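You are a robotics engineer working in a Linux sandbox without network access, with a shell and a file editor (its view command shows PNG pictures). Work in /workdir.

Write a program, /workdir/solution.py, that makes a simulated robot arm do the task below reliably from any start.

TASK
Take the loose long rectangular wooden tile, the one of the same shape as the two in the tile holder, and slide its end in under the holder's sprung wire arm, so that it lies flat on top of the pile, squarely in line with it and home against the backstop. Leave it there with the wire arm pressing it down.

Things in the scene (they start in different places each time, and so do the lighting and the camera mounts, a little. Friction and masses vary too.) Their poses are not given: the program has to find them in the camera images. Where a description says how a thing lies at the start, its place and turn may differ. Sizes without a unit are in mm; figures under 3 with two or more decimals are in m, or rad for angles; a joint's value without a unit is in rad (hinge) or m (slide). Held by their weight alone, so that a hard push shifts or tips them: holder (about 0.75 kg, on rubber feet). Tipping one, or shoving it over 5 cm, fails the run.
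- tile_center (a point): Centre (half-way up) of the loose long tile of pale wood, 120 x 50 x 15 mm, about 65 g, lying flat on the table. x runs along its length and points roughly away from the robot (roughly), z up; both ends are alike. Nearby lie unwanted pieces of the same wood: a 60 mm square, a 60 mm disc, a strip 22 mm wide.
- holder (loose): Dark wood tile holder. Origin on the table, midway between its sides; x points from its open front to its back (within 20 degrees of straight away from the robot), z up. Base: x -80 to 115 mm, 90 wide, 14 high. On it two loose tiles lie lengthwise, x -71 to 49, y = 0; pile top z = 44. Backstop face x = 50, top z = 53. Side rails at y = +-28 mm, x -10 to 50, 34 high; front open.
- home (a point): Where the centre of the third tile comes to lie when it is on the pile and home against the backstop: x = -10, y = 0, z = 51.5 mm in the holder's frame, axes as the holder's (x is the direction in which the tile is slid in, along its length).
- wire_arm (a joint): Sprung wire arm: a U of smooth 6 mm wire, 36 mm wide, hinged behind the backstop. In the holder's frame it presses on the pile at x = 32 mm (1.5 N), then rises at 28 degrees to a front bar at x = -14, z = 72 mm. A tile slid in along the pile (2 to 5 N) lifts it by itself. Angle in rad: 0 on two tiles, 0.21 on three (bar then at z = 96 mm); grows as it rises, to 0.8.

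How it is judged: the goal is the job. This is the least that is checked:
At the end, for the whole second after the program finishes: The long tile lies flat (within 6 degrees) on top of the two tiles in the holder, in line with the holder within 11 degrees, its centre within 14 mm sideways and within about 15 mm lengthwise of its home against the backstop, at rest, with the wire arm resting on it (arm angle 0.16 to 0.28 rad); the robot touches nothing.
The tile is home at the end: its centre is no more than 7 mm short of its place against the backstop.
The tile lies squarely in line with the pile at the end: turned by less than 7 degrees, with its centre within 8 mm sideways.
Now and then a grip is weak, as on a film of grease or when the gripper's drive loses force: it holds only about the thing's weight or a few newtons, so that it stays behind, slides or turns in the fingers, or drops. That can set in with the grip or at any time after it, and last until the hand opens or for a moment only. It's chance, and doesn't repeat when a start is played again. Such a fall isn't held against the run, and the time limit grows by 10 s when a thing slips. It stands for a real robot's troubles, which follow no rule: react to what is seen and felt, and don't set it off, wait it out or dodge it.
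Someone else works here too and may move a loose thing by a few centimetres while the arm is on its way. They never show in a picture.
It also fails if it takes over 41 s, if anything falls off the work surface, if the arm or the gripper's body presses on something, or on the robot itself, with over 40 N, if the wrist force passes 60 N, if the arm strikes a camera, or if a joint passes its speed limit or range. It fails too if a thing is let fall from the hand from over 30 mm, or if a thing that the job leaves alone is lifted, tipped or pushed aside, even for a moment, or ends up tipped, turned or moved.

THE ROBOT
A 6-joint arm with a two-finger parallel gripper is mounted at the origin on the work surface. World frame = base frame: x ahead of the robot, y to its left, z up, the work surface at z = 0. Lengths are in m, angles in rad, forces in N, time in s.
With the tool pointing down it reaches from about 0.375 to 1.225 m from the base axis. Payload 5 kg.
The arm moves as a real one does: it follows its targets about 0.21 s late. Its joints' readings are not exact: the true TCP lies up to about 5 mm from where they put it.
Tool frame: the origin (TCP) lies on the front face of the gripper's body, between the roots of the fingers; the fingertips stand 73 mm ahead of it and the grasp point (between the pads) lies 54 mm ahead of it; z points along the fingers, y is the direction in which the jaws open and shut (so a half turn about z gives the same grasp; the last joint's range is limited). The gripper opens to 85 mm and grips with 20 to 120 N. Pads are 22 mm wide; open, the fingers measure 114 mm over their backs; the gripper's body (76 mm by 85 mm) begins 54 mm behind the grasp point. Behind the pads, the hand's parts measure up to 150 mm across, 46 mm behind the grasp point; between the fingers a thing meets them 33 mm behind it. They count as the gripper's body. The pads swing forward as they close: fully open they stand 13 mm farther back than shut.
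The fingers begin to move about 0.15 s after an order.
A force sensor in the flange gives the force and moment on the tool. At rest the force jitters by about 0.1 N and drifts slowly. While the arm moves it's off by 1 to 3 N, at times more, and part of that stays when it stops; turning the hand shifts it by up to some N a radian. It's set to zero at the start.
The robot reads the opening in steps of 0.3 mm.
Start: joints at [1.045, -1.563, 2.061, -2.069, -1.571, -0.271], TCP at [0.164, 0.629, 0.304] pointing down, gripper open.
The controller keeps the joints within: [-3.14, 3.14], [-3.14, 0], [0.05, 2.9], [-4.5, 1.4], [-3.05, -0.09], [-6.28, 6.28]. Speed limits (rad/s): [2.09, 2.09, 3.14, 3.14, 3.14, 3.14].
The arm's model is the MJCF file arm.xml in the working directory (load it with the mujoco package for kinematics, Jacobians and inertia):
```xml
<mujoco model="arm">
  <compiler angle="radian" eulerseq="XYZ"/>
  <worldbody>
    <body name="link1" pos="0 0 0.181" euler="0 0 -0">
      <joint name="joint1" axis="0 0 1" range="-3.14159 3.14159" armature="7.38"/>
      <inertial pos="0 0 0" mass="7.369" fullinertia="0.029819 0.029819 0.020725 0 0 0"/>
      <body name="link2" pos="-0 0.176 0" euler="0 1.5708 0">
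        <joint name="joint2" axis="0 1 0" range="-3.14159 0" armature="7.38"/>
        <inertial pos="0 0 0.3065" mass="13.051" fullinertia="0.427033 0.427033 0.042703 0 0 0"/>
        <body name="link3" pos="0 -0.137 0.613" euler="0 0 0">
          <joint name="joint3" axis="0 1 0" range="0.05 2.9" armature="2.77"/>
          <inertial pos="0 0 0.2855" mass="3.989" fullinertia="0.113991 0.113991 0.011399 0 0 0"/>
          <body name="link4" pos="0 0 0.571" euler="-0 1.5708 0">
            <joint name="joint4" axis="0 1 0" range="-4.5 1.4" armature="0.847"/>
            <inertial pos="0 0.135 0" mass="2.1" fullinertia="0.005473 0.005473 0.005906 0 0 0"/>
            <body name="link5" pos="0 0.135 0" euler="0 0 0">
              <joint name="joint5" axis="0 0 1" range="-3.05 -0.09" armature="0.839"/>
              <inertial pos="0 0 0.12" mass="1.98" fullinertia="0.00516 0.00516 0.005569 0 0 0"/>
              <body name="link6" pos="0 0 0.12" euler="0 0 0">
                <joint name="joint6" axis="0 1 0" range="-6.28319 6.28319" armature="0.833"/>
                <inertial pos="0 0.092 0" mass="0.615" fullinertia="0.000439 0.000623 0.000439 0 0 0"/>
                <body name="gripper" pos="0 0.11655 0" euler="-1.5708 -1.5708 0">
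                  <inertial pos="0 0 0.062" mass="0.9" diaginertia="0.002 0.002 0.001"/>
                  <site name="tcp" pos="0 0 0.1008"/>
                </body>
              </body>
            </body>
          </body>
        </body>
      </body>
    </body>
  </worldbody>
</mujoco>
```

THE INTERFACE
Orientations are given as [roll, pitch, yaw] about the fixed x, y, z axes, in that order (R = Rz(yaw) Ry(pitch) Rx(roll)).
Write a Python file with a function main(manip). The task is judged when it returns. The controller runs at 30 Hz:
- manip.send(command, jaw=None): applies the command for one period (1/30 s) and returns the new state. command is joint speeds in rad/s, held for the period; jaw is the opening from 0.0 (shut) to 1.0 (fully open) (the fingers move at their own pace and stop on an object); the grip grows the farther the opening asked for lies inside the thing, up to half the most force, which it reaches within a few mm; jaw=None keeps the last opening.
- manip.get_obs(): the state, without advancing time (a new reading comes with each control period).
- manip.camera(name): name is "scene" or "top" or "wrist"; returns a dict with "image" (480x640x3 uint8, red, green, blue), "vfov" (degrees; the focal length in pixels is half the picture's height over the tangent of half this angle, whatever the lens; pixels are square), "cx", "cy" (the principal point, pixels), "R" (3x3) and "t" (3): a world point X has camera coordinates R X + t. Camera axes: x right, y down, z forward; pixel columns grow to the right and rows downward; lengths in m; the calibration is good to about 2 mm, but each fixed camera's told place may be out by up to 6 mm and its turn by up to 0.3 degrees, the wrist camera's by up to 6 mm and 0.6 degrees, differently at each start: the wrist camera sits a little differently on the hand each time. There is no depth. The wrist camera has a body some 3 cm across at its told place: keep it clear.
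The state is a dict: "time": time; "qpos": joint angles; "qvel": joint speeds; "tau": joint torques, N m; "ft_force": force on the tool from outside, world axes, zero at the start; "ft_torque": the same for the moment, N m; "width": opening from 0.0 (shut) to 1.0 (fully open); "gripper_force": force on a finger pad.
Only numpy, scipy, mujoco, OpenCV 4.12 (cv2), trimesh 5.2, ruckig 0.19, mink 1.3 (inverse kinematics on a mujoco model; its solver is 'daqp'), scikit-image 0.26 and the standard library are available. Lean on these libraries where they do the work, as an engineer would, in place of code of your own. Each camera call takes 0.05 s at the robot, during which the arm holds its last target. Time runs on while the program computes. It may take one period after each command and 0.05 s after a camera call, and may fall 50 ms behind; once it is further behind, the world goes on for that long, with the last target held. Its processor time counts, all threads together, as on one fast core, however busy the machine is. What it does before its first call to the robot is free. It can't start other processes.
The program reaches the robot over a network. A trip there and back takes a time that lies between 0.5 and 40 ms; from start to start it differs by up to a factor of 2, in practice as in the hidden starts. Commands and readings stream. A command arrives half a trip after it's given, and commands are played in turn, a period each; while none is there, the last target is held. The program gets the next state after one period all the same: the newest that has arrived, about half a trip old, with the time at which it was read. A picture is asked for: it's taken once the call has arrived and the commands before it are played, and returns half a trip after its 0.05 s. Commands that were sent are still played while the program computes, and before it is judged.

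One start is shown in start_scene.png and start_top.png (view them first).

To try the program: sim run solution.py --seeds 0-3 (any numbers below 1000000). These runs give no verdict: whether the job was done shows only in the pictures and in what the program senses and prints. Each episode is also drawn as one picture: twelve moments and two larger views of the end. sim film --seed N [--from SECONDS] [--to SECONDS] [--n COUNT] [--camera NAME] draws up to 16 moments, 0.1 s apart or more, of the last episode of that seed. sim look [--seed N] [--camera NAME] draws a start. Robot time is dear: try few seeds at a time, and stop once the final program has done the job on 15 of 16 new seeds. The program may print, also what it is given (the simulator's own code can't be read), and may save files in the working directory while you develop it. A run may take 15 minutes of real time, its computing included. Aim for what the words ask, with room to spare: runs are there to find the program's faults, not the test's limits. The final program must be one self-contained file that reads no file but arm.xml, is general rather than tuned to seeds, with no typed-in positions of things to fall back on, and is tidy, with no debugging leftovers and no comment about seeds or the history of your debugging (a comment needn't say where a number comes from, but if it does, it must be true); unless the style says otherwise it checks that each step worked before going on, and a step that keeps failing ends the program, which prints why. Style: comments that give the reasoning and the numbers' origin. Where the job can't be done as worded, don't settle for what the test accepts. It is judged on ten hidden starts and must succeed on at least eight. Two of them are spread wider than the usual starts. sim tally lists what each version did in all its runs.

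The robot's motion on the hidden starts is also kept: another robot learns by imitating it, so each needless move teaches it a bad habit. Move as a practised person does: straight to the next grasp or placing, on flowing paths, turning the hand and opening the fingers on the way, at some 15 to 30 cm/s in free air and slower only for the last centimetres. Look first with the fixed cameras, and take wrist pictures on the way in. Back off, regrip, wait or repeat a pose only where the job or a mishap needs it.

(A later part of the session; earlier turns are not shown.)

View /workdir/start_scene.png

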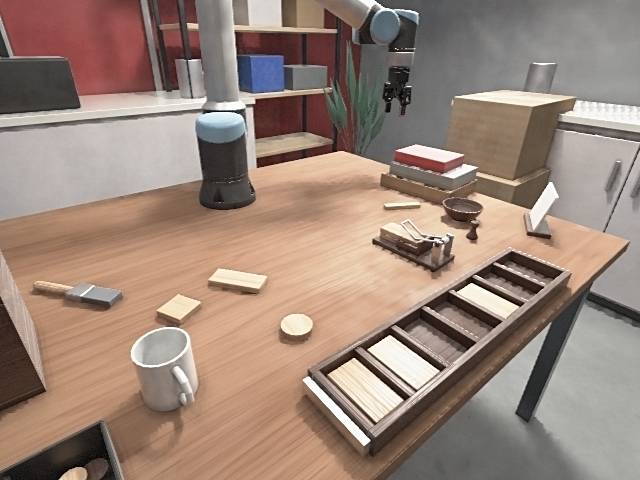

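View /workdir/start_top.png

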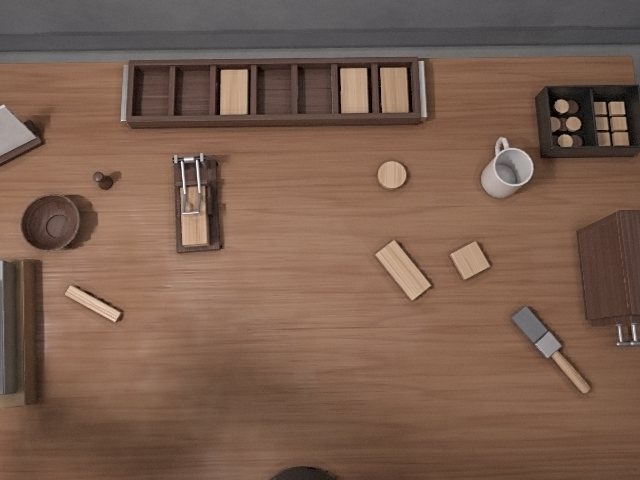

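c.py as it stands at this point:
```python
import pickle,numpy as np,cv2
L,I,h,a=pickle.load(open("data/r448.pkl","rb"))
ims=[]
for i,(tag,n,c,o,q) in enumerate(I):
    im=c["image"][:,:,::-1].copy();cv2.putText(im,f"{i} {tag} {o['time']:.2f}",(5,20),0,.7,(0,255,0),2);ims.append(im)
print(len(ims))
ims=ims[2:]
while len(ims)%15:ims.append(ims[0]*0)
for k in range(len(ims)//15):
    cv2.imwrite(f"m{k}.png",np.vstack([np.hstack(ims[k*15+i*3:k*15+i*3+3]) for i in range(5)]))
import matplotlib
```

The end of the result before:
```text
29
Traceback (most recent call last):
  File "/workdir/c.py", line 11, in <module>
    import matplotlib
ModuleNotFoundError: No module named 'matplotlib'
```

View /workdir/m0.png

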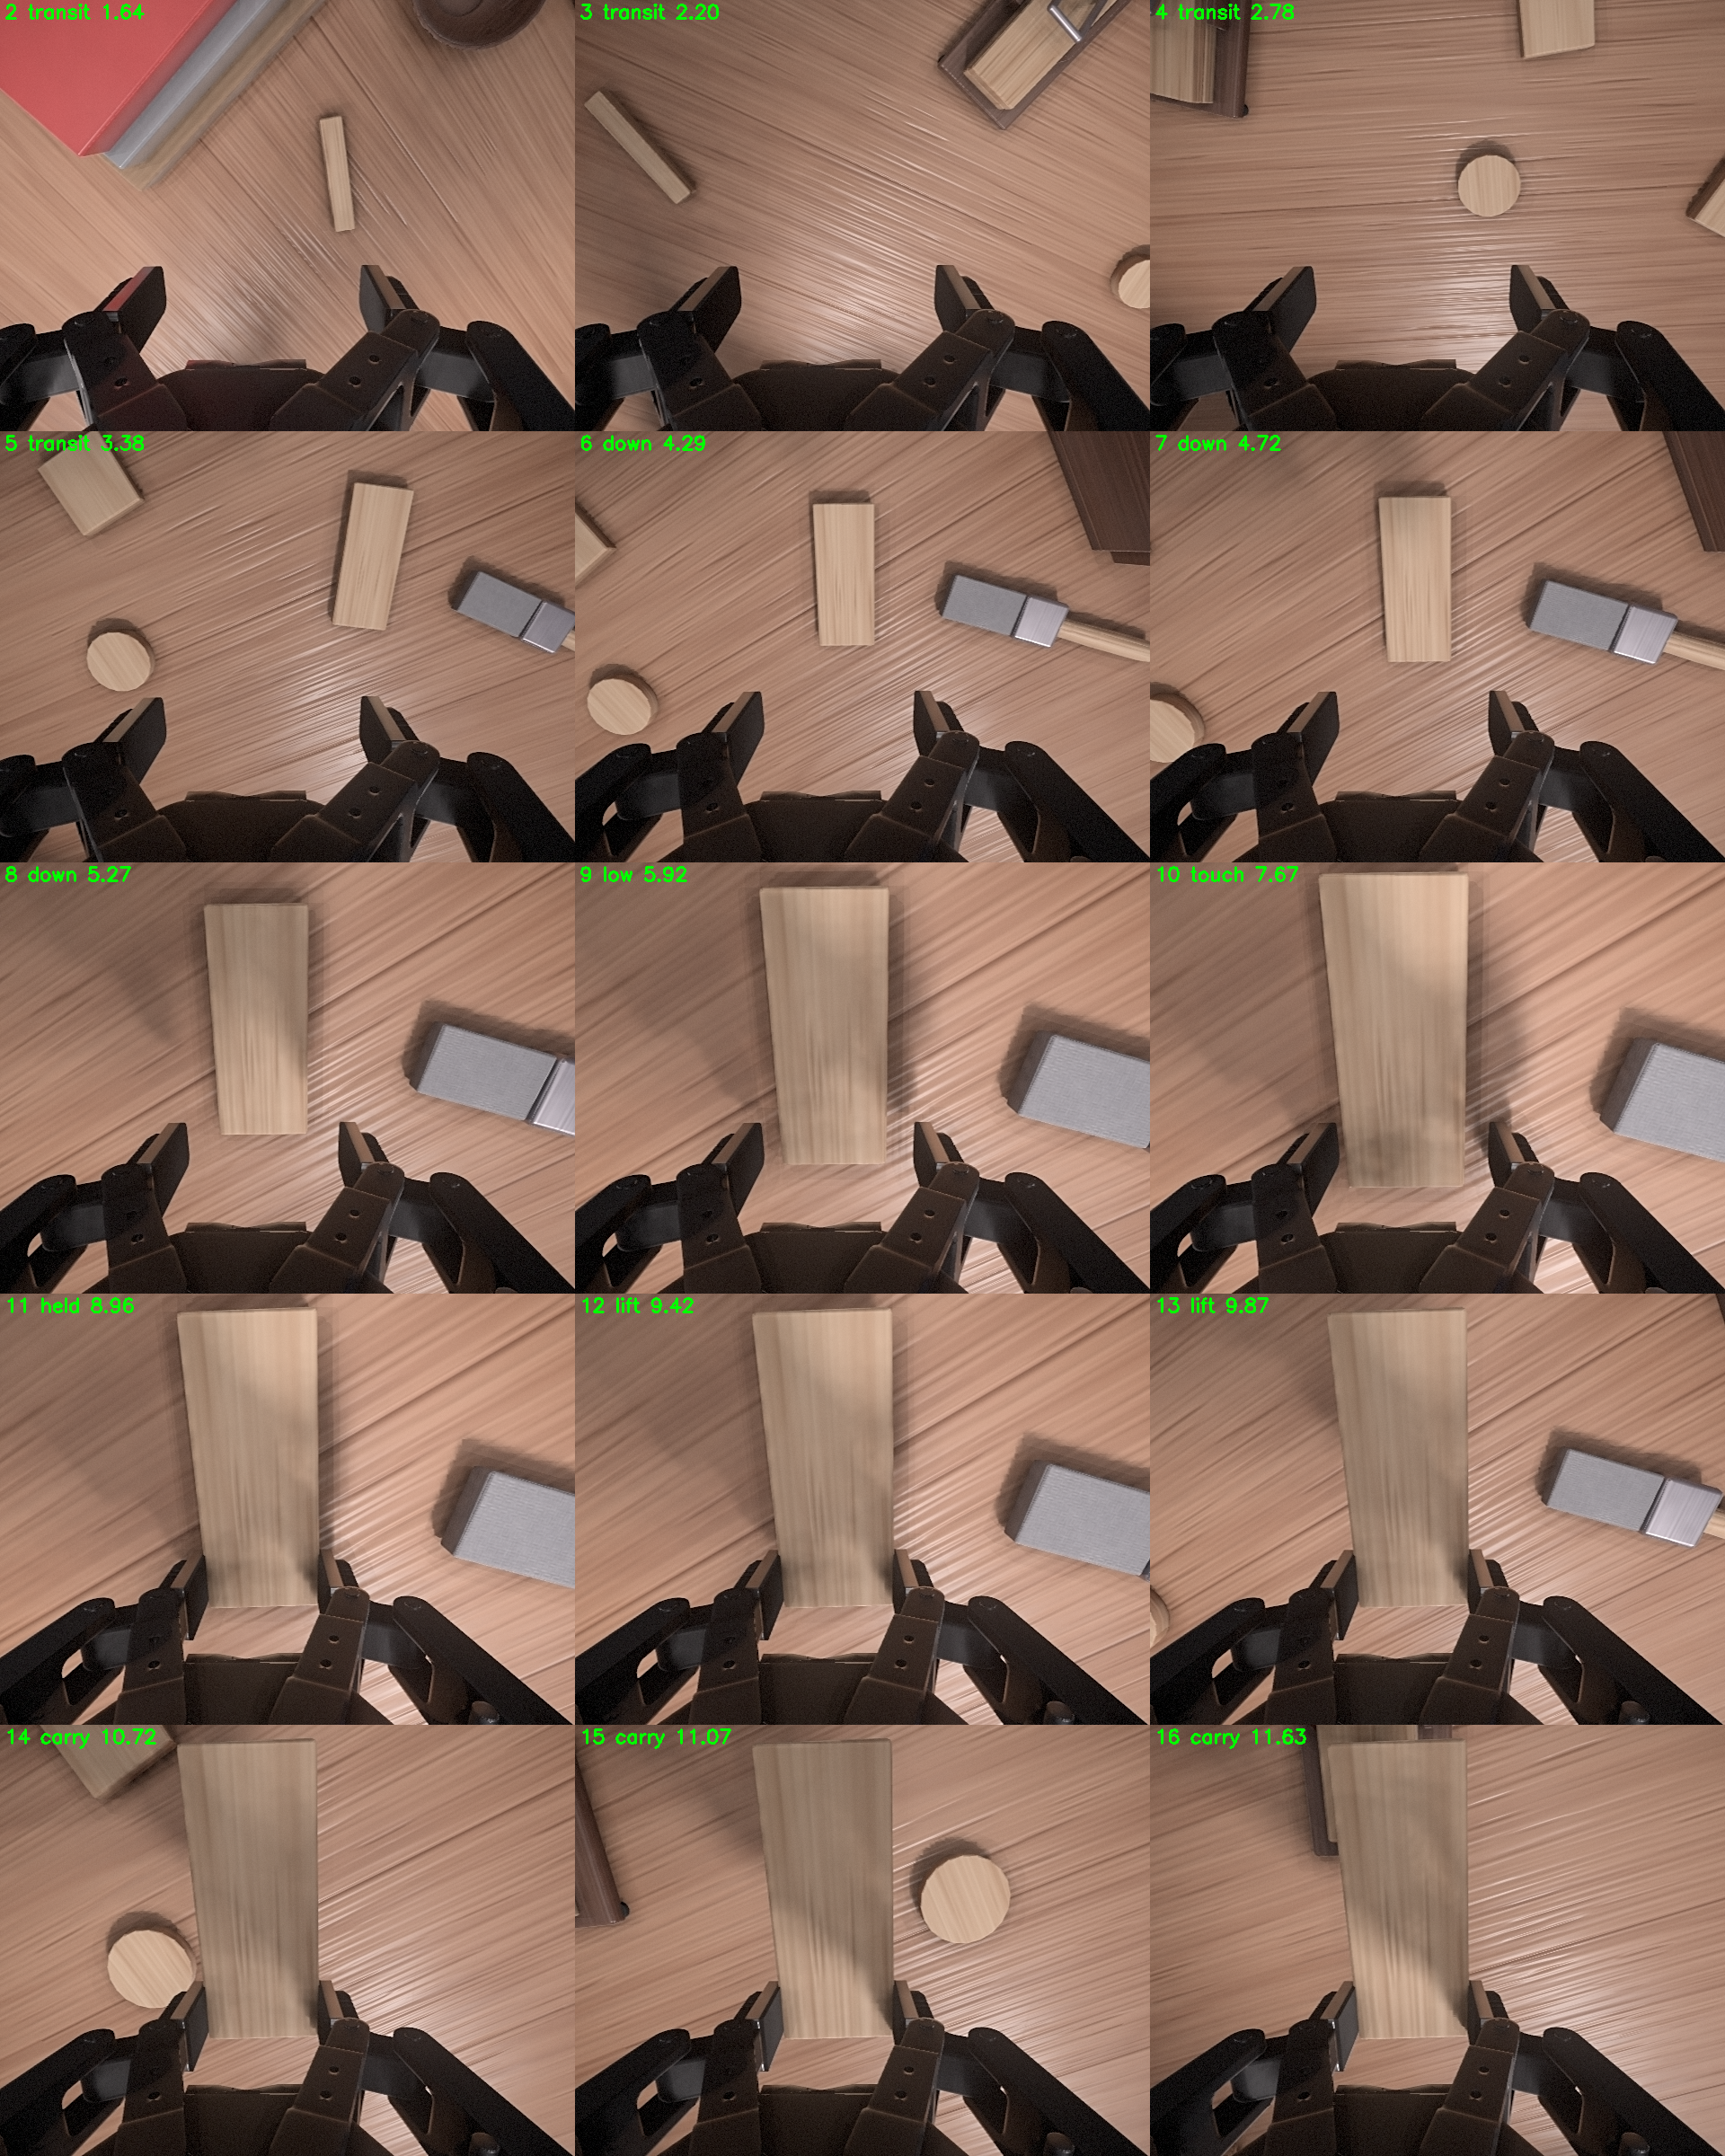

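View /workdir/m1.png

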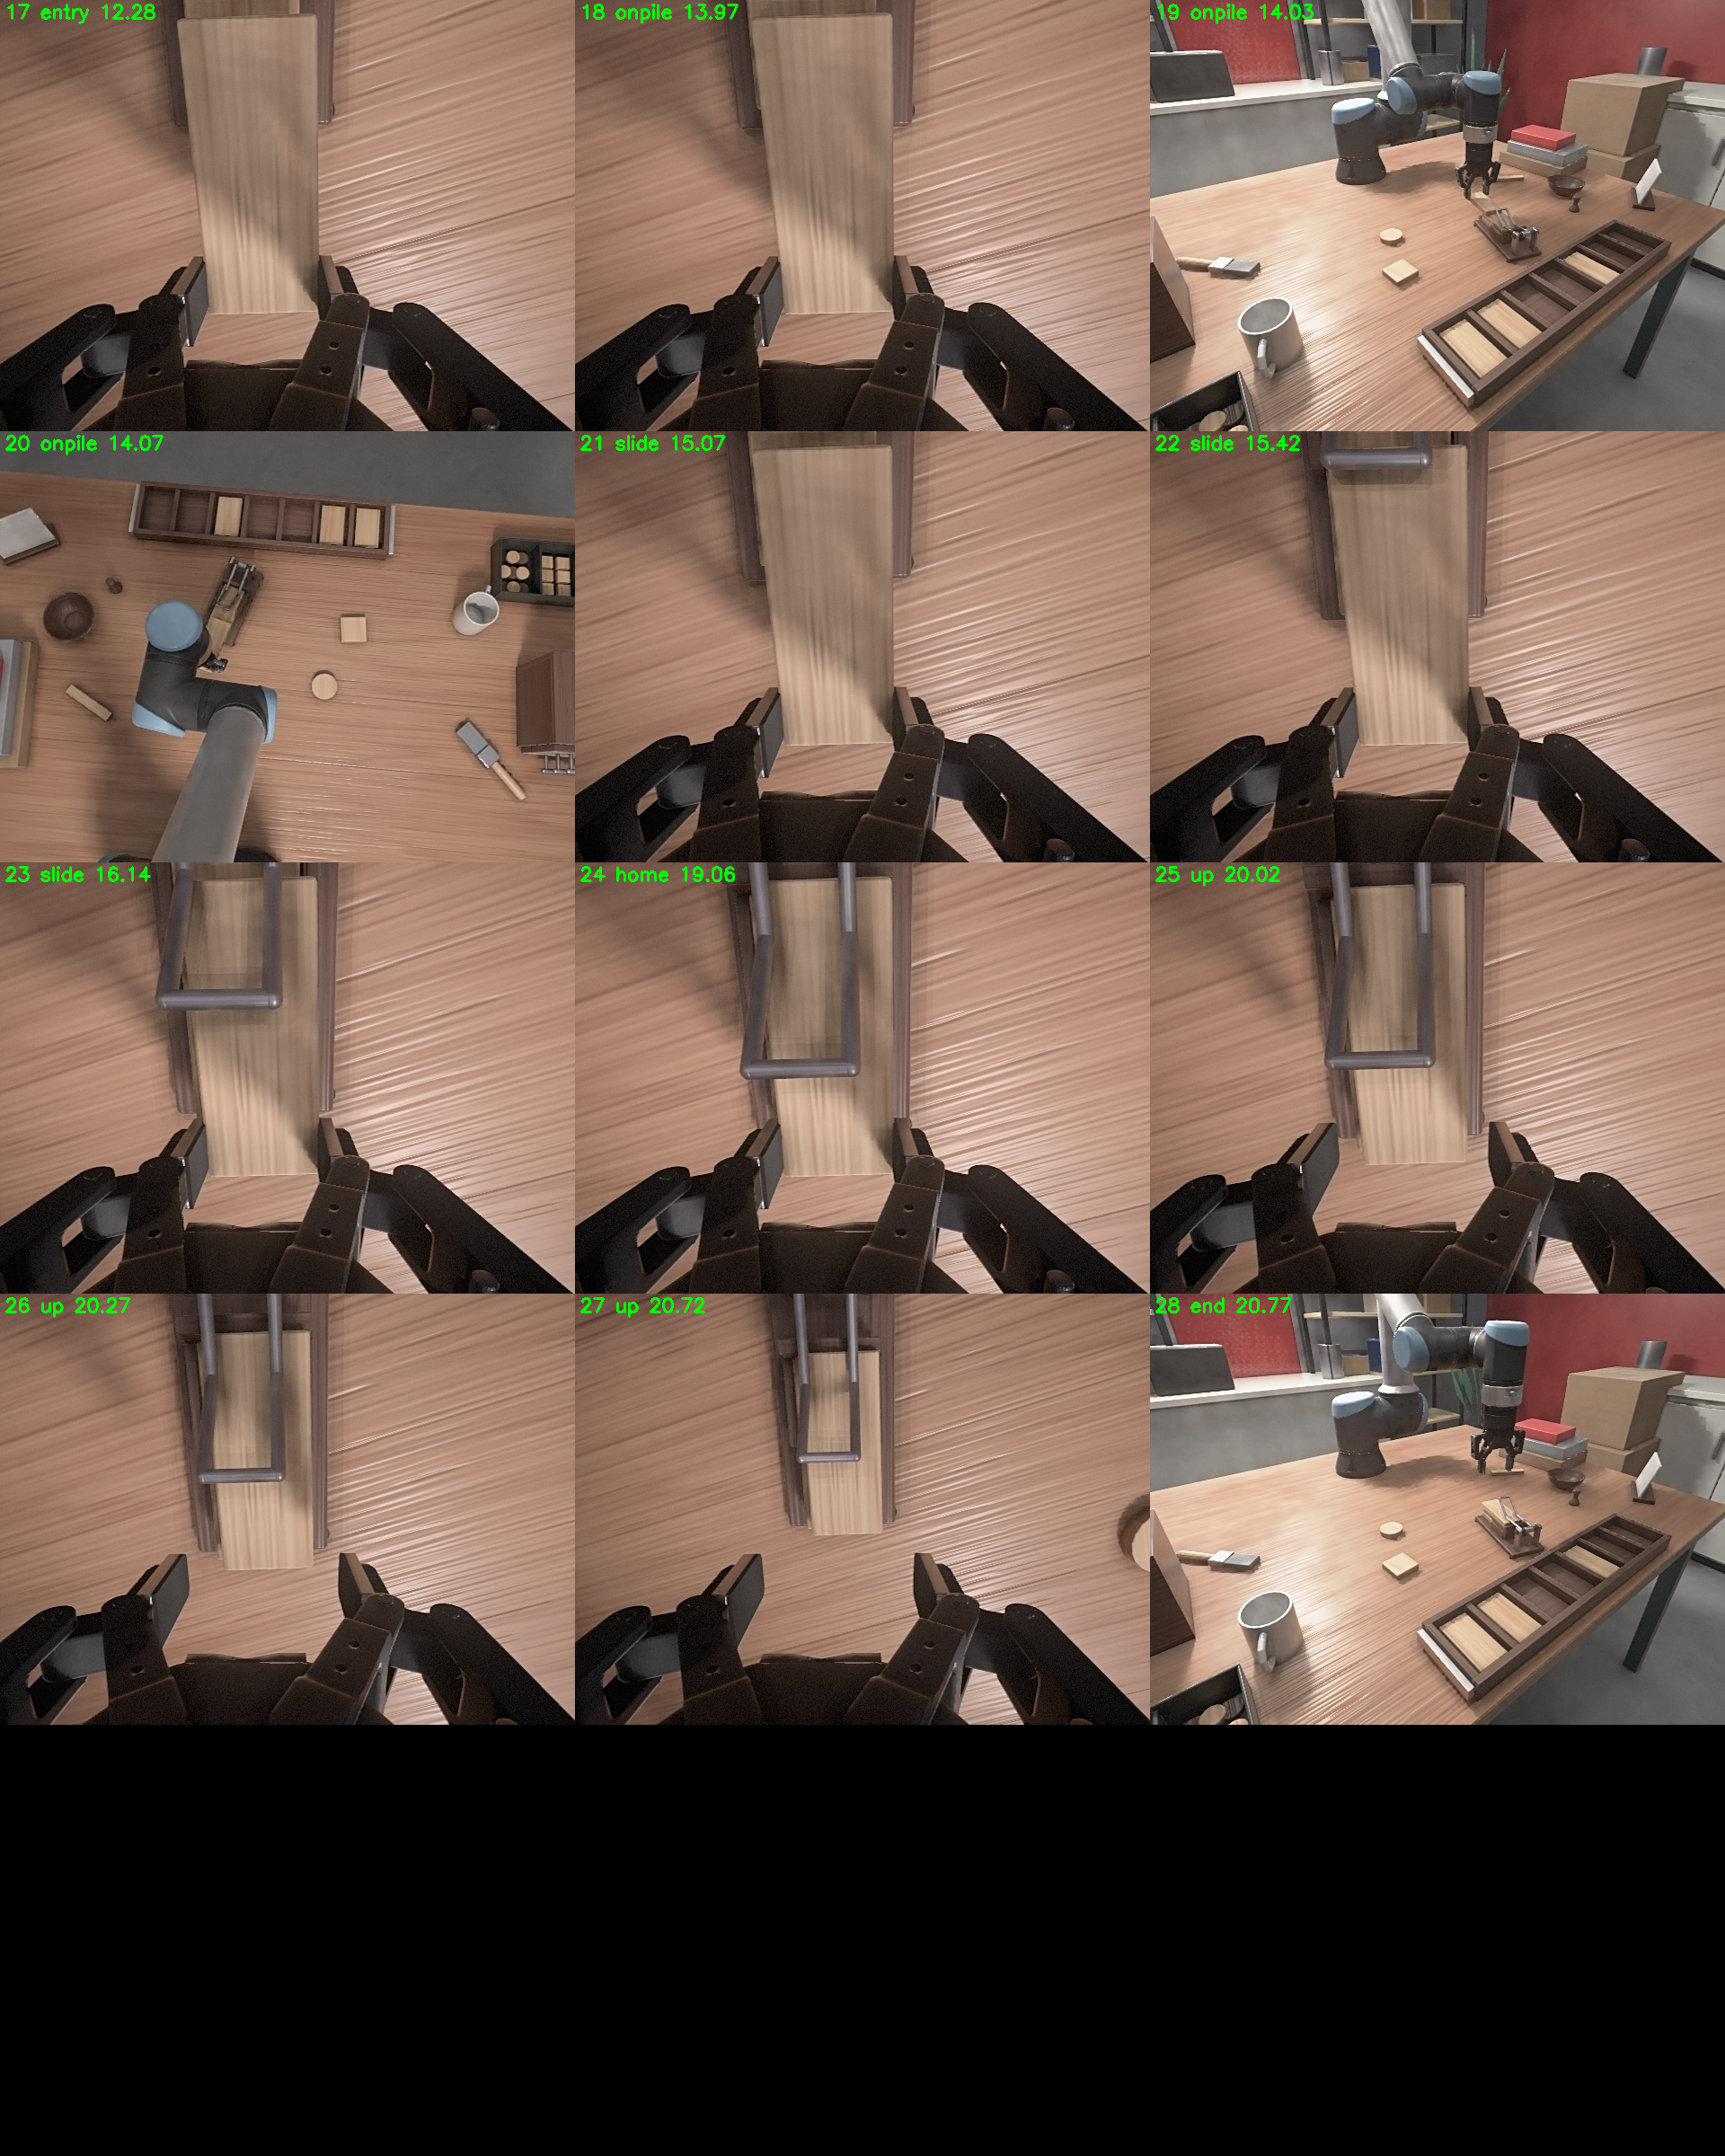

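```bash
cd /workdir; cat > c.py <<'E'
import pickle,numpy as np,cv2
np.set_printoptions(precision=2,suppress=True,linewidth=200,floatmode="fixed")
L,I,h,a=pickle.load(open("data/r448.pkl","rb"))
for i,(o,q,x,p) in enumerate(L):
    if i%5==0 or 185<i<200 or 222<i<240 or 365<i<378: print(i,"%.2f"%o["time"],x[:3]*1000,(p-x[:3])*1000,o["ft_force"],o["ft_torque"]*10,"%.1f %.1f"%(o["width"]*85,o["gripper_force"]))
ims=[]
for i in (5,8,13,14,16,17,23,26,0):
    im=cv2.GaussianBlur(I[i][2]["image"].astype(np.float32),(0,0),1)+8
    l=np.log(im);y=2*l[...,1]-l[...,0]-l[...,2]
    ims.append(np.clip(128+(y+.03)*900,0,255))
cv2.imwrite("m.png",np.vstack([np.hstack(ims[i*3:i*3+3]) for i in range(3)]))
E
python c.py
```

View /workdir/m.png

```text
0 0.23 [163.84 629.01 303.90] [-0.00  0.03  0.04] [0.18 0.04 0.18] [ 0.07 -0.03 -0.01] 85.1 0.0
5 0.39 [165.22 627.66 303.79] [-1.27  1.28  0.17] [-0.35 -0.11 -0.21] [0.11 0.07 0.00] 85.1 0.0
10 0.56 [171.73 621.26 303.28] [-6.25  6.15  0.53] [-0.52  0.75 -0.34] [0.40 0.44 0.04] 85.1 0.0
15 0.72 [186.03 606.83 302.13] [-14.54  14.73   1.25] [-0.71  0.79 -0.54] [ 0.67  0.51 -0.01] 85.1 0.0
20 0.89 [209.13 582.42 300.20] [-24.47  25.95   2.13] [0.36 1.87 0.06] [0.95 0.50 0.04] 85.1 0.0
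25 1.06 [240.40 546.87 297.45] [-34.11  38.98   3.14] [-0.00  1.97  0.41] [1.13 0.52 0.08] 85.1 0.0
30 1.23 [277.81 499.73 293.88] [-41.63  52.89   4.25] [-0.17  1.54  0.11] [1.05 0.46 0.04] 85.1 0.0
35 1.39 [318.30 441.20 289.58] [-45.70  66.78   5.23] [-0.12  2.66 -1.62] [1.21 0.46 0.02] 85.1 0.0
40 1.56 [358.33 372.11 284.66] [-45.70  79.83   6.12] [-0.13  1.03 -0.62] [ 1.14  0.17 -0.03] 85.1 0.0
45 1.77 [394.47 293.98 279.29] [-35.67  79.55   5.85] [-0.15  2.48 -0.14] [ 1.94  0.46 -0.01] 85.1 0.0
50 1.94 [423.89 208.97 273.66] [-32.99  97.26   6.86] [-0.41  2.02  1.11] [ 1.71 -0.07 -0.07] 85.1 0.0
55 2.11 [444.80 119.88 267.97] [-23.87 105.45   7.13] [-0.33  3.13  0.64] [ 1.25 -0.58 -0.16] 85.1 0.0
60 2.33 [456.62  29.98 262.42] [-10.43  91.18   5.83] [-0.41  4.73 -0.58] [ 2.21 -0.10 -0.17] 85.1 0.0
65 2.50 [460.03 -57.14 257.21] [ -2.88 102.04   6.27] [ 1.23  2.95 -0.55] [ 1.66 -0.71 -0.27] 85.1 0.0
70 2.67 [ 456.74 -137.85  252.52] [ 5.40 98.94  5.96] [0.73 3.50 0.46] [ 0.83 -0.70 -0.36] 85.1 0.0
75 2.88 [ 449.11 -208.78  248.50] [ 9.51 72.41  4.35] [0.26 4.96 0.38] [ 0.88 -0.42 -0.44] 85.1 0.0
80 3.05 [ 439.72 -267.22  245.25] [12.36 70.82  4.20] [ 1.33  4.27 -1.68] [ 1.11 -0.59 -0.44] 85.1 0.0
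85 3.22 [ 430.83 -311.46  242.83] [12.45 57.76  3.50] [2.25 4.95 0.80] [ 0.46 -0.42 -0.47] 85.1 0.0
90 3.44 [ 424.05 -341.11  241.23] [ 7.41 29.62  1.81] [2.81 3.50 0.11] [-0.05 -0.31 -0.53] 85.1 0.0
95 3.61 [ 420.06 -357.38  240.35] [ 5.55 21.74  1.26] [2.14 5.82 0.26] [ 0.86 -0.42 -0.55] 85.1 0.0
100 3.77 [ 418.55 -363.33  240.03] [ 2.81 10.73  0.68] [1.67 4.84 0.44] [ 0.86 -0.35 -0.60] 85.1 0.0
105 3.94 [ 418.39 -363.96  239.97] [0.86 3.16 0.25] [ 1.70  4.50 -0.15] [ 0.96 -0.37 -0.49] 85.1 0.0
110 4.11 [ 418.39 -363.96  235.39] [0.22 0.70 4.38] [1.68 4.63 0.27] [ 1.20 -0.48 -0.53] 79.3 0.0
115 4.33 [ 418.39 -363.96  217.83] [ 0.13 -0.06 14.05] [2.15 4.12 0.03] [ 1.15 -0.57 -0.50] 68.1 0.0
120 4.49 [ 418.39 -363.96  188.43] [ 0.16 -0.26 29.77] [1.91 4.67 0.46] [ 1.27 -0.53 -0.51] 68.1 0.0
125 4.66 [ 418.39 -363.96  155.06] [ 0.29 -0.46 37.76] [2.95 4.77 0.34] [ 1.33 -0.34 -0.56] 68.1 0.0
130 4.88 [ 418.39 -363.96  127.54] [ 0.21 -0.34 29.58] [1.95 4.76 0.92] [ 1.39 -0.50 -0.47] 68.1 0.0
135 5.05 [ 418.39 -363.96  112.80] [ 0.16 -0.25 20.68] [ 2.04  5.13 -0.48] [ 1.27 -0.35 -0.55] 68.1 0.0
140 5.22 [ 418.39 -363.96  110.00] [ 0.04 -0.08  7.63] [ 2.48  4.41 -0.41] [ 1.26 -0.52 -0.44] 68.1 0.0
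145 5.43 [ 418.39 -363.96  105.55] [ 0.01 -0.02  5.35] [1.48 5.36 0.54] [ 1.39 -0.41 -0.55] 68.1 0.0
150 5.60 [ 418.39 -363.96   90.09] [ 0.10 -0.12 15.30] [1.95 5.15 0.79] [ 1.26 -0.40 -0.49] 68.1 0.0
155 5.77 [ 418.39 -363.96   78.17] [ 0.10 -0.14 14.59] [1.75 4.37 0.32] [ 1.32 -0.45 -0.48] 68.1 0.0
160 5.98 [ 418.39 -363.96   77.00] [-0.06  0.01  3.10] [1.93 4.36 0.15] [ 1.26 -0.42 -0.47] 68.1 0.0
165 6.15 [ 418.39 -363.96   77.00] [-0.01  0.01  0.68] [ 2.14  4.57 -0.28] [ 1.23 -0.48 -0.44] 68.1 0.0
170 6.32 [ 418.39 -363.96   75.40] [-0.01 -0.03  1.60] [1.85 4.19 0.59] [ 1.21 -0.45 -0.48] 68.1 0.0
175 6.48 [ 418.39 -363.96   73.40] [ 0.01 -0.05  2.28] [1.66 4.29 0.27] [ 1.19 -0.50 -0.50] 68.1 0.0
180 6.65 [ 418.39 -363.96   71.40] [ 0.02 -0.08  2.43] [1.90 4.13 0.85] [ 1.13 -0.38 -0.49] 68.1 0.0
185 6.82 [ 418.39 -363.96   69.40] [-0.01 -0.03  2.43] [2.17 4.55 0.14] [ 1.28 -0.53 -0.42] 68.1 0.0
186 6.85 [ 418.39 -363.96   69.00] [ 0.01 -0.01  2.43] [2.09 4.55 0.54] [ 1.18 -0.54 -0.42] 68.1 0.0
187 6.88 [ 418.39 -363.96   68.60] [ 0.01 -0.02  2.43] [2.38 4.38 0.42] [ 1.26 -0.51 -0.45] 68.1 0.0
188 6.92 [ 418.39 -363.96   68.20] [-0.01  0.02  2.42] [2.14 4.29 0.60] [ 1.20 -0.49 -0.46] 68.1 0.0
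189 6.95 [ 418.39 -363.96   67.80] [ 0.02 -0.05  2.46] [2.29 4.45 0.76] [ 1.23 -0.55 -0.46] 68.1 0.0
190 6.98 [ 418.39 -363.96   67.40] [-0.02  0.04  2.41] [2.51 4.10 0.43] [ 1.07 -0.54 -0.38] 68.1 0.0
191 7.02 [ 418.39 -363.96   67.00] [ 0.02 -0.04  2.47] [2.05 4.32 0.65] [ 1.19 -0.46 -0.51] 68.1 0.0
192 7.05 [ 418.39 -363.96   66.60] [ 0.02 -0.01  2.43] [1.87 4.55 0.77] [ 1.28 -0.41 -0.53] 68.1 0.0
193 7.08 [ 418.39 -363.96   66.20] [ 0.02 -0.02  2.47] [2.11 4.31 0.28] [ 1.13 -0.50 -0.46] 68.1 0.0
194 7.12 [ 418.39 -363.96   65.80] [ 0.01 -0.01  2.45] [1.95 4.23 0.28] [ 1.18 -0.58 -0.45] 68.1 0.0
195 7.15 [ 418.39 -363.96   65.40] [ 0.02 -0.03  2.45] [2.15 4.09 0.72] [ 1.27 -0.52 -0.53] 68.1 0.0
196 7.18 [ 418.39 -363.96   65.00] [-0.01 -0.04  2.44] [2.53 4.35 0.52] [ 1.19 -0.60 -0.49] 68.1 0.0
197 7.22 [ 418.39 -363.96   64.60] [ 0.01 -0.02  2.44] [2.12 4.23 0.52] [ 1.18 -0.59 -0.47] 68.1 0.0
198 7.25 [ 418.39 -363.96   64.20] [-0.00 -0.04  2.46] [ 0.16  6.40 10.77] [ 2.37  6.96 -1.35] 68.1 5.5
199 7.28 [ 418.39 -363.96   66.66] [ 0.06 -0.17 -0.25] [-7.59 18.44 36.57] [36.14 30.86 -3.33] 68.1 18.1
200 7.32 [ 418.39 -363.96   66.66] [ 0.04 -0.19 -0.35] [-13.52  25.46  54.68] [57.20 45.74 -3.29] 68.1 27.0
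205 7.48 [ 418.39 -363.96   66.66] [ 0.01 -0.07 -0.07] [-1.81 10.02 13.66] [13.28 12.67 -2.79] 68.1 6.5
210 7.71 [ 418.39 -363.96   66.70] [ 0.00 -0.04  0.02] [0.89 6.51 4.98] [ 5.22  3.89 -1.26] 68.1 2.2
215 7.88 [ 418.39 -363.96   70.66] [ 0.00  0.00 -3.60] [ 2.45  4.66 -0.22] [ 1.36 -0.55 -0.56] 68.1 0.0
220 8.04 [ 418.39 -363.96   74.62] [ 0.01  0.01 -4.41] [ 2.07  4.94 -0.54] [ 1.40 -0.58 -0.52] 68.1 0.0
223 8.14 [ 418.39 -363.96   74.66] [ 0.01 -0.02 -2.17] [ 2.12  4.40 -0.13] [ 1.37 -0.64 -0.51] 68.1 0.0
224 8.18 [ 418.39 -363.96   74.66] [ 0.02 -0.05 -1.62] [ 1.72  4.50 -0.45] [ 1.28 -0.66 -0.51] 68.1 0.0
225 8.21 [ 418.39 -363.96   74.66] [ 0.03 -0.09 -1.17] [ 2.29  4.82 -0.51] [ 1.48 -0.66 -0.53] 68.1 0.0
226 8.24 [ 418.39 -363.96   74.66] [ 0.03 -0.05 -0.89] [ 2.31  4.94 -0.54] [ 1.39 -0.73 -0.63] 66.7 0.0
227 8.28 [ 418.39 -363.96   74.66] [ 0.04 -0.08 -0.60] [ 2.25  5.08 -0.47] [ 1.34 -0.69 -0.58] 62.3 0.0
228 8.31 [ 418.39 -363.96   74.66] [ 0.02 -0.01 -0.47] [ 2.17  4.84 -0.31] [ 1.43 -0.58 -0.62] 57.5 0.0
229 8.34 [ 418.39 -363.96   74.66] [ 0.01 -0.08 -0.31] [ 1.77  5.02 -0.61] [ 1.69 -0.67 -0.61] 52.4 0.0
230 8.38 [ 418.39 -363.96   74.66] [ 0.08 -0.14 -0.10] [-1.31  8.74 28.28] [12.97  8.23  0.23] 48.3 57.2
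231 8.41 [ 418.39 -363.96   74.66] [ 0.26 -0.38  0.26] [1.79 5.39 4.87] [ 3.04 -0.42 -0.56] 48.3 60.6
232 8.44 [ 418.39 -363.96   74.66] [ 0.24 -0.41  0.26] [2.83 4.44 3.95] [-0.55 -3.12 -0.64] 48.3 60.7
233 8.47 [ 418.39 -363.96   74.66] [ 0.23 -0.38  0.27] [2.91 4.14 3.52] [-0.63 -3.13 -0.65] 48.3 60.7
234 8.51 [ 418.39 -363.96   74.66] [ 0.24 -0.32  0.28] [2.98 4.31 3.37] [-0.55 -2.95 -0.63] 48.3 60.7
235 8.54 [ 418.39 -363.96   74.66] [ 0.20 -0.34  0.27] [2.75 4.16 3.48] [-0.61 -2.94 -0.66] 48.3 60.7
236 8.57 [ 418.39 -363.96   74.66] [ 0.18 -0.34  0.28] [2.83 4.09 3.05] [-0.67 -2.81 -0.63] 48.3 60.8
237 8.61 [ 418.39 -363.96   74.66] [ 0.22 -0.35  0.31] [2.88 4.07 3.13] [-0.62 -2.82 -0.66] 48.3 60.8
238 8.64 [ 418.39 -363.96   74.66] [ 0.18 -0.34  0.29] [2.96 3.81 3.12] [-0.66 -2.74 -0.68] 48.3 60.8
239 8.68 [ 418.39 -363.96   74.66] [ 0.20 -0.31  0.28] [2.47 3.96 3.14] [-0.73 -2.77 -0.61] 48.3 60.8
240 8.71 [ 418.39 -363.96   74.66] [ 0.19 -0.31  0.28] [2.75 3.94 3.14] [-0.70 -2.75 -0.64] 48.3 60.8
245 8.88 [ 418.39 -363.96   74.66] [ 0.17 -0.32  0.27] [2.81 3.73 2.74] [-0.71 -2.67 -0.63] 48.3 60.8
250 9.09 [ 418.39 -363.96   77.85] [ 0.16 -0.29 -2.84] [2.52 4.18 0.81] [ 0.27 -1.64 -0.53] 48.3 61.2
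255 9.26 [ 418.39 -363.96   99.43] [ -0.11   0.11 -20.45] [ 1.92  4.33 -1.85] [ 1.52 -0.18 -0.53] 48.3 61.5
260 9.48 [ 418.39 -363.96  133.46] [  0.14  -0.25 -28.24] [ 2.36  4.66 -0.47] [ 1.22 -0.44 -0.53] 48.3 61.5
265 9.65 [ 418.39 -363.96  158.85] [  0.15  -0.24 -29.82] [ 2.20  4.19 -0.67] [ 1.46 -0.34 -0.55] 48.3 61.5
270 9.82 [ 418.39 -363.96  164.66] [  0.23  -0.41 -12.79] [ 2.37  3.94 -0.28] [ 1.41 -0.47 -0.51] 48.3 61.5
275 10.03 [ 419.06 -359.04  164.66] [-0.53 -4.80 -1.87] [ 1.38  4.27 -1.33] [ 0.98 -0.15 -0.49] 48.3 61.5
280 10.20 [ 422.89 -330.98  164.66] [ -3.60 -26.85  -0.35] [ 1.80  4.08 -0.39] [-0.11  0.07 -0.56] 48.3 61.5
285 10.37 [ 430.95 -271.96  164.66] [ -7.82 -60.43   0.03] [ 1.33  2.48 -1.41] [-1.17  0.24 -0.45] 48.3 61.5
290 10.53 [ 442.57 -186.81  164.66] [-11.00 -92.44   0.33] [ 1.03  2.01 -1.58] [-0.89  0.23 -0.47] 48.3 61.5
295 10.76 [455.99 -88.48 164.66] [ -7.63 -82.18   0.32] [ 2.58  6.51 -1.52] [ 6.32 -1.48 -0.31] 48.3 61.5
300 10.93 [468.95   6.47 164.66] [ -10.75 -103.79    0.21] [ 1.41  2.98 -1.68] [-0.04  0.16 -0.45] 48.3 61.5
305 11.14 [479.30  82.37 164.66] [ -6.60 -73.97   0.06] [2.48 5.63 0.01] [ 3.58 -0.43 -0.30] 48.3 61.5
310 11.31 [485.67 128.98 164.66] [ -5.94 -60.32   0.13] [ 0.94  4.54 -1.01] [ 2.30 -0.20 -0.41] 48.3 61.5
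315 11.47 [487.99 145.99 164.66] [ -2.92 -30.84   0.13] [ 2.27  6.15 -1.42] [ 3.31 -0.38 -0.35] 48.3 61.5
320 11.70 [488.14 147.12 164.24] [-0.49 -5.18  0.45] [ 1.38  4.61 -1.24] [ 1.99 -0.17 -0.31] 48.3 61.5
325 11.87 [488.14 147.12 153.92] [-0.07 -1.10  9.54] [ 1.38  3.89 -0.01] [ 1.38 -0.15 -0.46] 48.3 61.5
330 12.03 [488.14 147.12 136.22] [ 0.12 -0.22 18.34] [1.54 3.69 0.08] [ 1.29 -0.05 -0.47] 48.3 61.5
335 12.20 [488.14 147.12 128.72] [ 0.07 -0.07 11.33] [ 1.51  4.48 -0.81] [ 1.27 -0.05 -0.45] 48.3 61.5
340 12.42 [488.14 147.12 128.66] [-0.11 -0.01  1.77] [ 0.99  4.44 -0.49] [ 1.45 -0.10 -0.45] 48.3 61.5
345 12.58 [488.14 147.12 128.26] [-0.02 -0.01  0.76] [ 1.47  4.34 -0.55] [ 1.37 -0.00 -0.53] 48.3 61.5
350 12.75 [488.14 147.12 126.26] [-0.01 -0.01  1.94] [0.90 4.38 0.07] [ 1.28  0.03 -0.47] 48.3 61.5
355 12.92 [488.14 147.12 124.26] [-0.03  0.01  2.28] [ 0.84  4.12 -0.15] [ 1.30  0.04 -0.38] 48.3 61.5
360 13.08 [488.14 147.12 122.26] [-0.08  0.02  2.36] [ 0.98  4.67 -0.21] [ 1.28  0.11 -0.46] 48.3 61.5
365 13.25 [488.14 147.12 120.26] [-0.02  0.02  2.41] [1.31 4.65 0.16] [ 1.35  0.10 -0.43] 48.3 61.5
366 13.28 [488.14 147.12 119.86] [-0.02 -0.00  2.39] [1.29 4.91 0.32] [ 1.38 -0.09 -0.46] 48.3 61.5
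367 13.32 [488.14 147.12 119.46] [-0.07  0.00  2.36] [1.28 4.87 0.58] [ 1.36  0.00 -0.35] 48.3 61.5
368 13.35 [488.14 147.12 119.06] [-0.00  0.01  2.45] [1.06 4.58 0.19] [ 1.40  0.03 -0.46] 48.3 61.5
369 13.38 [488.14 147.12 118.66] [-0.04 -0.02  2.38] [0.99 4.92 0.07] [ 1.43 -0.07 -0.44] 48.3 61.5
370 13.42 [488.14 147.12 118.26] [-0.03  0.01  2.40] [ 1.16  4.89 -0.10] [ 1.42 -0.00 -0.44] 48.3 61.5
371 13.45 [488.14 147.12 117.86] [-0.03 -0.00  2.39] [ 1.44  4.48 -0.02] [ 1.36  0.02 -0.44] 48.3 61.5
372 13.48 [488.14 147.12 117.46] [-0.02  0.01  2.39] [0.94 4.58 0.29] [ 1.38 -0.10 -0.50] 48.3 61.6
373 13.52 [488.14 147.12 117.06] [-0.03  0.00  2.41] [0.89 4.32 1.39] [ 1.54 -0.07 -0.38] 48.3 61.7
374 13.55 [488.14 147.12 116.66] [0.04 0.00 2.45] [0.66 4.35 1.92] [ 1.60 -0.19 -0.33] 48.3 61.8
375 13.58 [488.14 147.12 119.11] [ 0.04  0.00 -0.38] [0.51 4.90 2.99] [ 1.72 -0.30 -0.35] 48.3 61.9
376 13.62 [488.14 147.12 119.11] [ 0.15  0.00 -0.65] [0.29 4.73 3.37] [ 1.91 -0.50 -0.36] 48.3 62.0
377 13.65 [488.14 147.12 119.11] [ 0.12 -0.02 -0.78] [0.30 4.84 3.66] [ 2.06 -0.02 -0.38] 48.3 62.0
380 13.75 [488.14 147.12 119.11] [ 0.14 -0.00 -0.43] [0.76 4.22 2.70] [ 1.23 -0.56 -0.48] 48.3 61.9
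385 13.92 [488.14 147.12 119.11] [ 0.15 -0.02 -0.02] [1.54 4.33 1.77] [ 0.96 -2.31 -0.57] 48.3 61.8
390 14.24 [488.14 147.12 120.32] [ 0.17 -0.02 -0.99] [1.77 4.36 0.98] [ 1.19 -2.50 -0.45] 48.3 61.7
395 14.41 [488.15 147.12 121.11] [-0.01  0.00 -0.98] [ 1.72  4.61 -0.61] [ 1.40 -0.17 -0.48] 48.3 61.6
400 14.57 [489.29 146.77 121.11] [-1.08  0.32 -0.25] [ 1.39  4.61 -0.81] [ 1.38 -0.05 -0.42] 48.3 61.6
405 14.74 [494.08 145.31 121.11] [-4.62  1.39 -0.06] [ 0.77  4.24 -0.91] [ 1.44  0.18 -0.41] 48.3 61.6
410 14.91 [503.20 142.52 121.11] [-9.51  2.88 -0.04] [ 0.86  4.11 -1.42] [ 1.44  0.45 -0.47] 48.3 61.6
415 15.13 [515.69 138.70 121.11] [-10.74   3.31   0.03] [ 1.55  4.43 -1.21] [ 1.24 -0.15 -0.36] 48.3 61.6
420 15.30 [529.58 134.45 121.11] [-15.21   4.66  -0.02] [ 1.08  5.00 -1.11] [ 1.43  0.27 -0.48] 48.3 61.6
425 15.52 [542.53 130.49 121.11] [-12.81   3.92   0.02] [-0.06  4.16 -1.96] [ 2.22  3.23 -0.37] 48.3 61.6
430 15.68 [552.44 127.47 121.11] [-12.41   3.76  -0.18] [-1.37  4.57 -1.11] [ 3.35  6.46 -0.41] 48.0 61.7
435 15.85 [558.10 125.74 121.11] [-8.53  2.58 -0.25] [-2.33  5.01 -0.87] [ 4.33  9.37 -0.44] 48.0 61.7
440 16.02 [559.82 125.21 121.11] [-3.97  1.18 -0.27] [-2.59  4.86 -1.54] [ 4.55  9.76 -0.44] 48.0 61.7
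445 16.24 [559.87 125.20 121.11] [-0.75  0.18 -0.19] [-0.93  4.70 -1.64] [ 2.45  3.62 -0.43] 48.0 61.7
450 16.41 [559.87 125.20 121.11] [-0.35  0.04 -0.19] [-0.76  4.48 -1.73] [ 2.31  3.70 -0.46] 48.0 61.7
455 16.57 [561.40 124.73 121.11] [-1.67  0.50 -0.21] [-0.59  4.21 -1.73] [ 2.45  3.83 -0.45] 48.0 61.7
460 16.74 [563.31 124.14 121.11] [-2.30  0.63 -0.13] [-0.34  4.70 -1.88] [ 2.47  3.79 -0.43] 48.0 61.7
465 16.91 [565.22 123.56 121.11] [-2.50  0.70 -0.18] [-0.63  4.15 -1.47] [ 2.35  3.72 -0.35] 48.0 61.7
470 17.07 [567.13 122.97 121.11] [-2.54  0.76 -0.17] [-0.45  4.76 -1.29] [ 2.53  3.64 -0.55] 48.0 61.7
475 17.24 [569.05 122.39 121.11] [-2.52  0.74 -0.16] [ 0.10  4.35 -1.52] [ 2.34  3.54 -0.38] 48.0 61.7
480 17.41 [570.96 121.80 121.11] [-2.55  0.71 -0.19] [-0.15  4.54 -1.70] [ 2.38  3.33 -0.47] 48.0 61.7
485 17.57 [572.87 121.22 121.11] [-2.51  0.71 -0.16] [ 0.47  5.04 -1.57] [ 2.49  3.34 -0.43] 48.0 61.7
490 17.74 [574.78 120.63 121.11] [-2.52  0.77 -0.16] [ 0.50  4.68 -2.04] [ 2.40  3.29 -0.39] 48.0 61.7
495 17.91 [576.70 120.05 121.11] [-2.55  0.73 -0.20] [-0.10  5.17 -1.69] [ 2.40  3.46 -0.44] 48.0 61.7
500 18.07 [578.61 119.47 121.11] [-2.54  0.72 -0.18] [-0.20  4.55 -1.66] [ 2.28  3.49 -0.43] 48.0 61.7
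505 18.24 [580.52 118.88 121.11] [-2.76  0.81 -0.32] [-2.21  5.15 -1.47] [ 4.97  9.69 -0.63] 48.0 61.7
510 18.41 [582.43 118.30 121.11] [-2.76  0.81 -0.33] [-2.40  5.00 -1.11] [ 4.99  9.59 -0.55] 48.0 61.7
515 18.57 [584.35 117.71 121.11] [-2.78  0.82 -0.36] [-2.84  5.19 -1.79] [ 4.94  9.65 -0.54] 48.0 61.7
520 18.74 [586.26 117.13 121.11] [-2.79  0.82 -0.35] [-2.56  5.68 -1.78] [ 5.02  9.77 -0.51] 48.0 61.7
525 18.91 [583.47 117.95 121.11] [ 0.72 -0.21 -0.19] [ 1.31  4.19 -1.64] [ 1.44 -0.75 -0.40] 48.0 61.7
530 19.12 [583.47 117.95 121.11] [ 0.10 -0.03 -0.07] [ 1.63  3.99 -2.12] [ 1.11 -1.15 -0.49] 48.0 61.7
535 19.29 [583.47 117.95 121.11] [ 0.06 -0.02  0.02] [ 1.19  4.16 -0.09] [ 1.31 -0.28 -0.46] 58.9 0.0
540 19.46 [583.47 117.95 121.11] [ 0.06 -0.03  0.08] [ 0.73  4.63 -0.24] [ 1.23 -0.28 -0.44] 68.1 0.0
545 19.62 [583.47 117.95 121.38] [-0.02 -0.02 -0.25] [1.11 4.25 0.18] [ 1.22 -0.16 -0.43] 68.1 0.0
550 19.79 [583.47 117.95 129.78] [-0.03 -0.02 -7.79] [ 0.67  4.39 -0.39] [ 1.26 -0.26 -0.43] 68.1 0.0
555 19.96 [583.47 117.95 152.86] [ -0.07  -0.02 -23.02] [ 1.07  4.28 -1.32] [ 1.31 -0.39 -0.45] 68.1 0.0
560 20.18 [583.47 117.95 183.46] [  0.06  -0.04 -30.62] [ 1.40  4.02 -0.63] [ 1.15 -0.28 -0.34] 68.1 0.0
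565 20.40 [583.47 117.95 208.92] [  0.35  -0.04 -26.17] [ 2.05  4.33 -0.58] [ 1.34 -0.52 -0.46] 68.1 0.0
570 20.57 [583.47 117.95 220.26] [  0.34  -0.03 -16.76] [ 1.54  3.86 -0.16] [ 1.24 -0.42 -0.42] 68.1 0.0
[ WARN:0@0.421] global loadsave.cpp:1063 imwrite_ Unsupported depth image for selected encoder is fallbacked to CV_8U.
```

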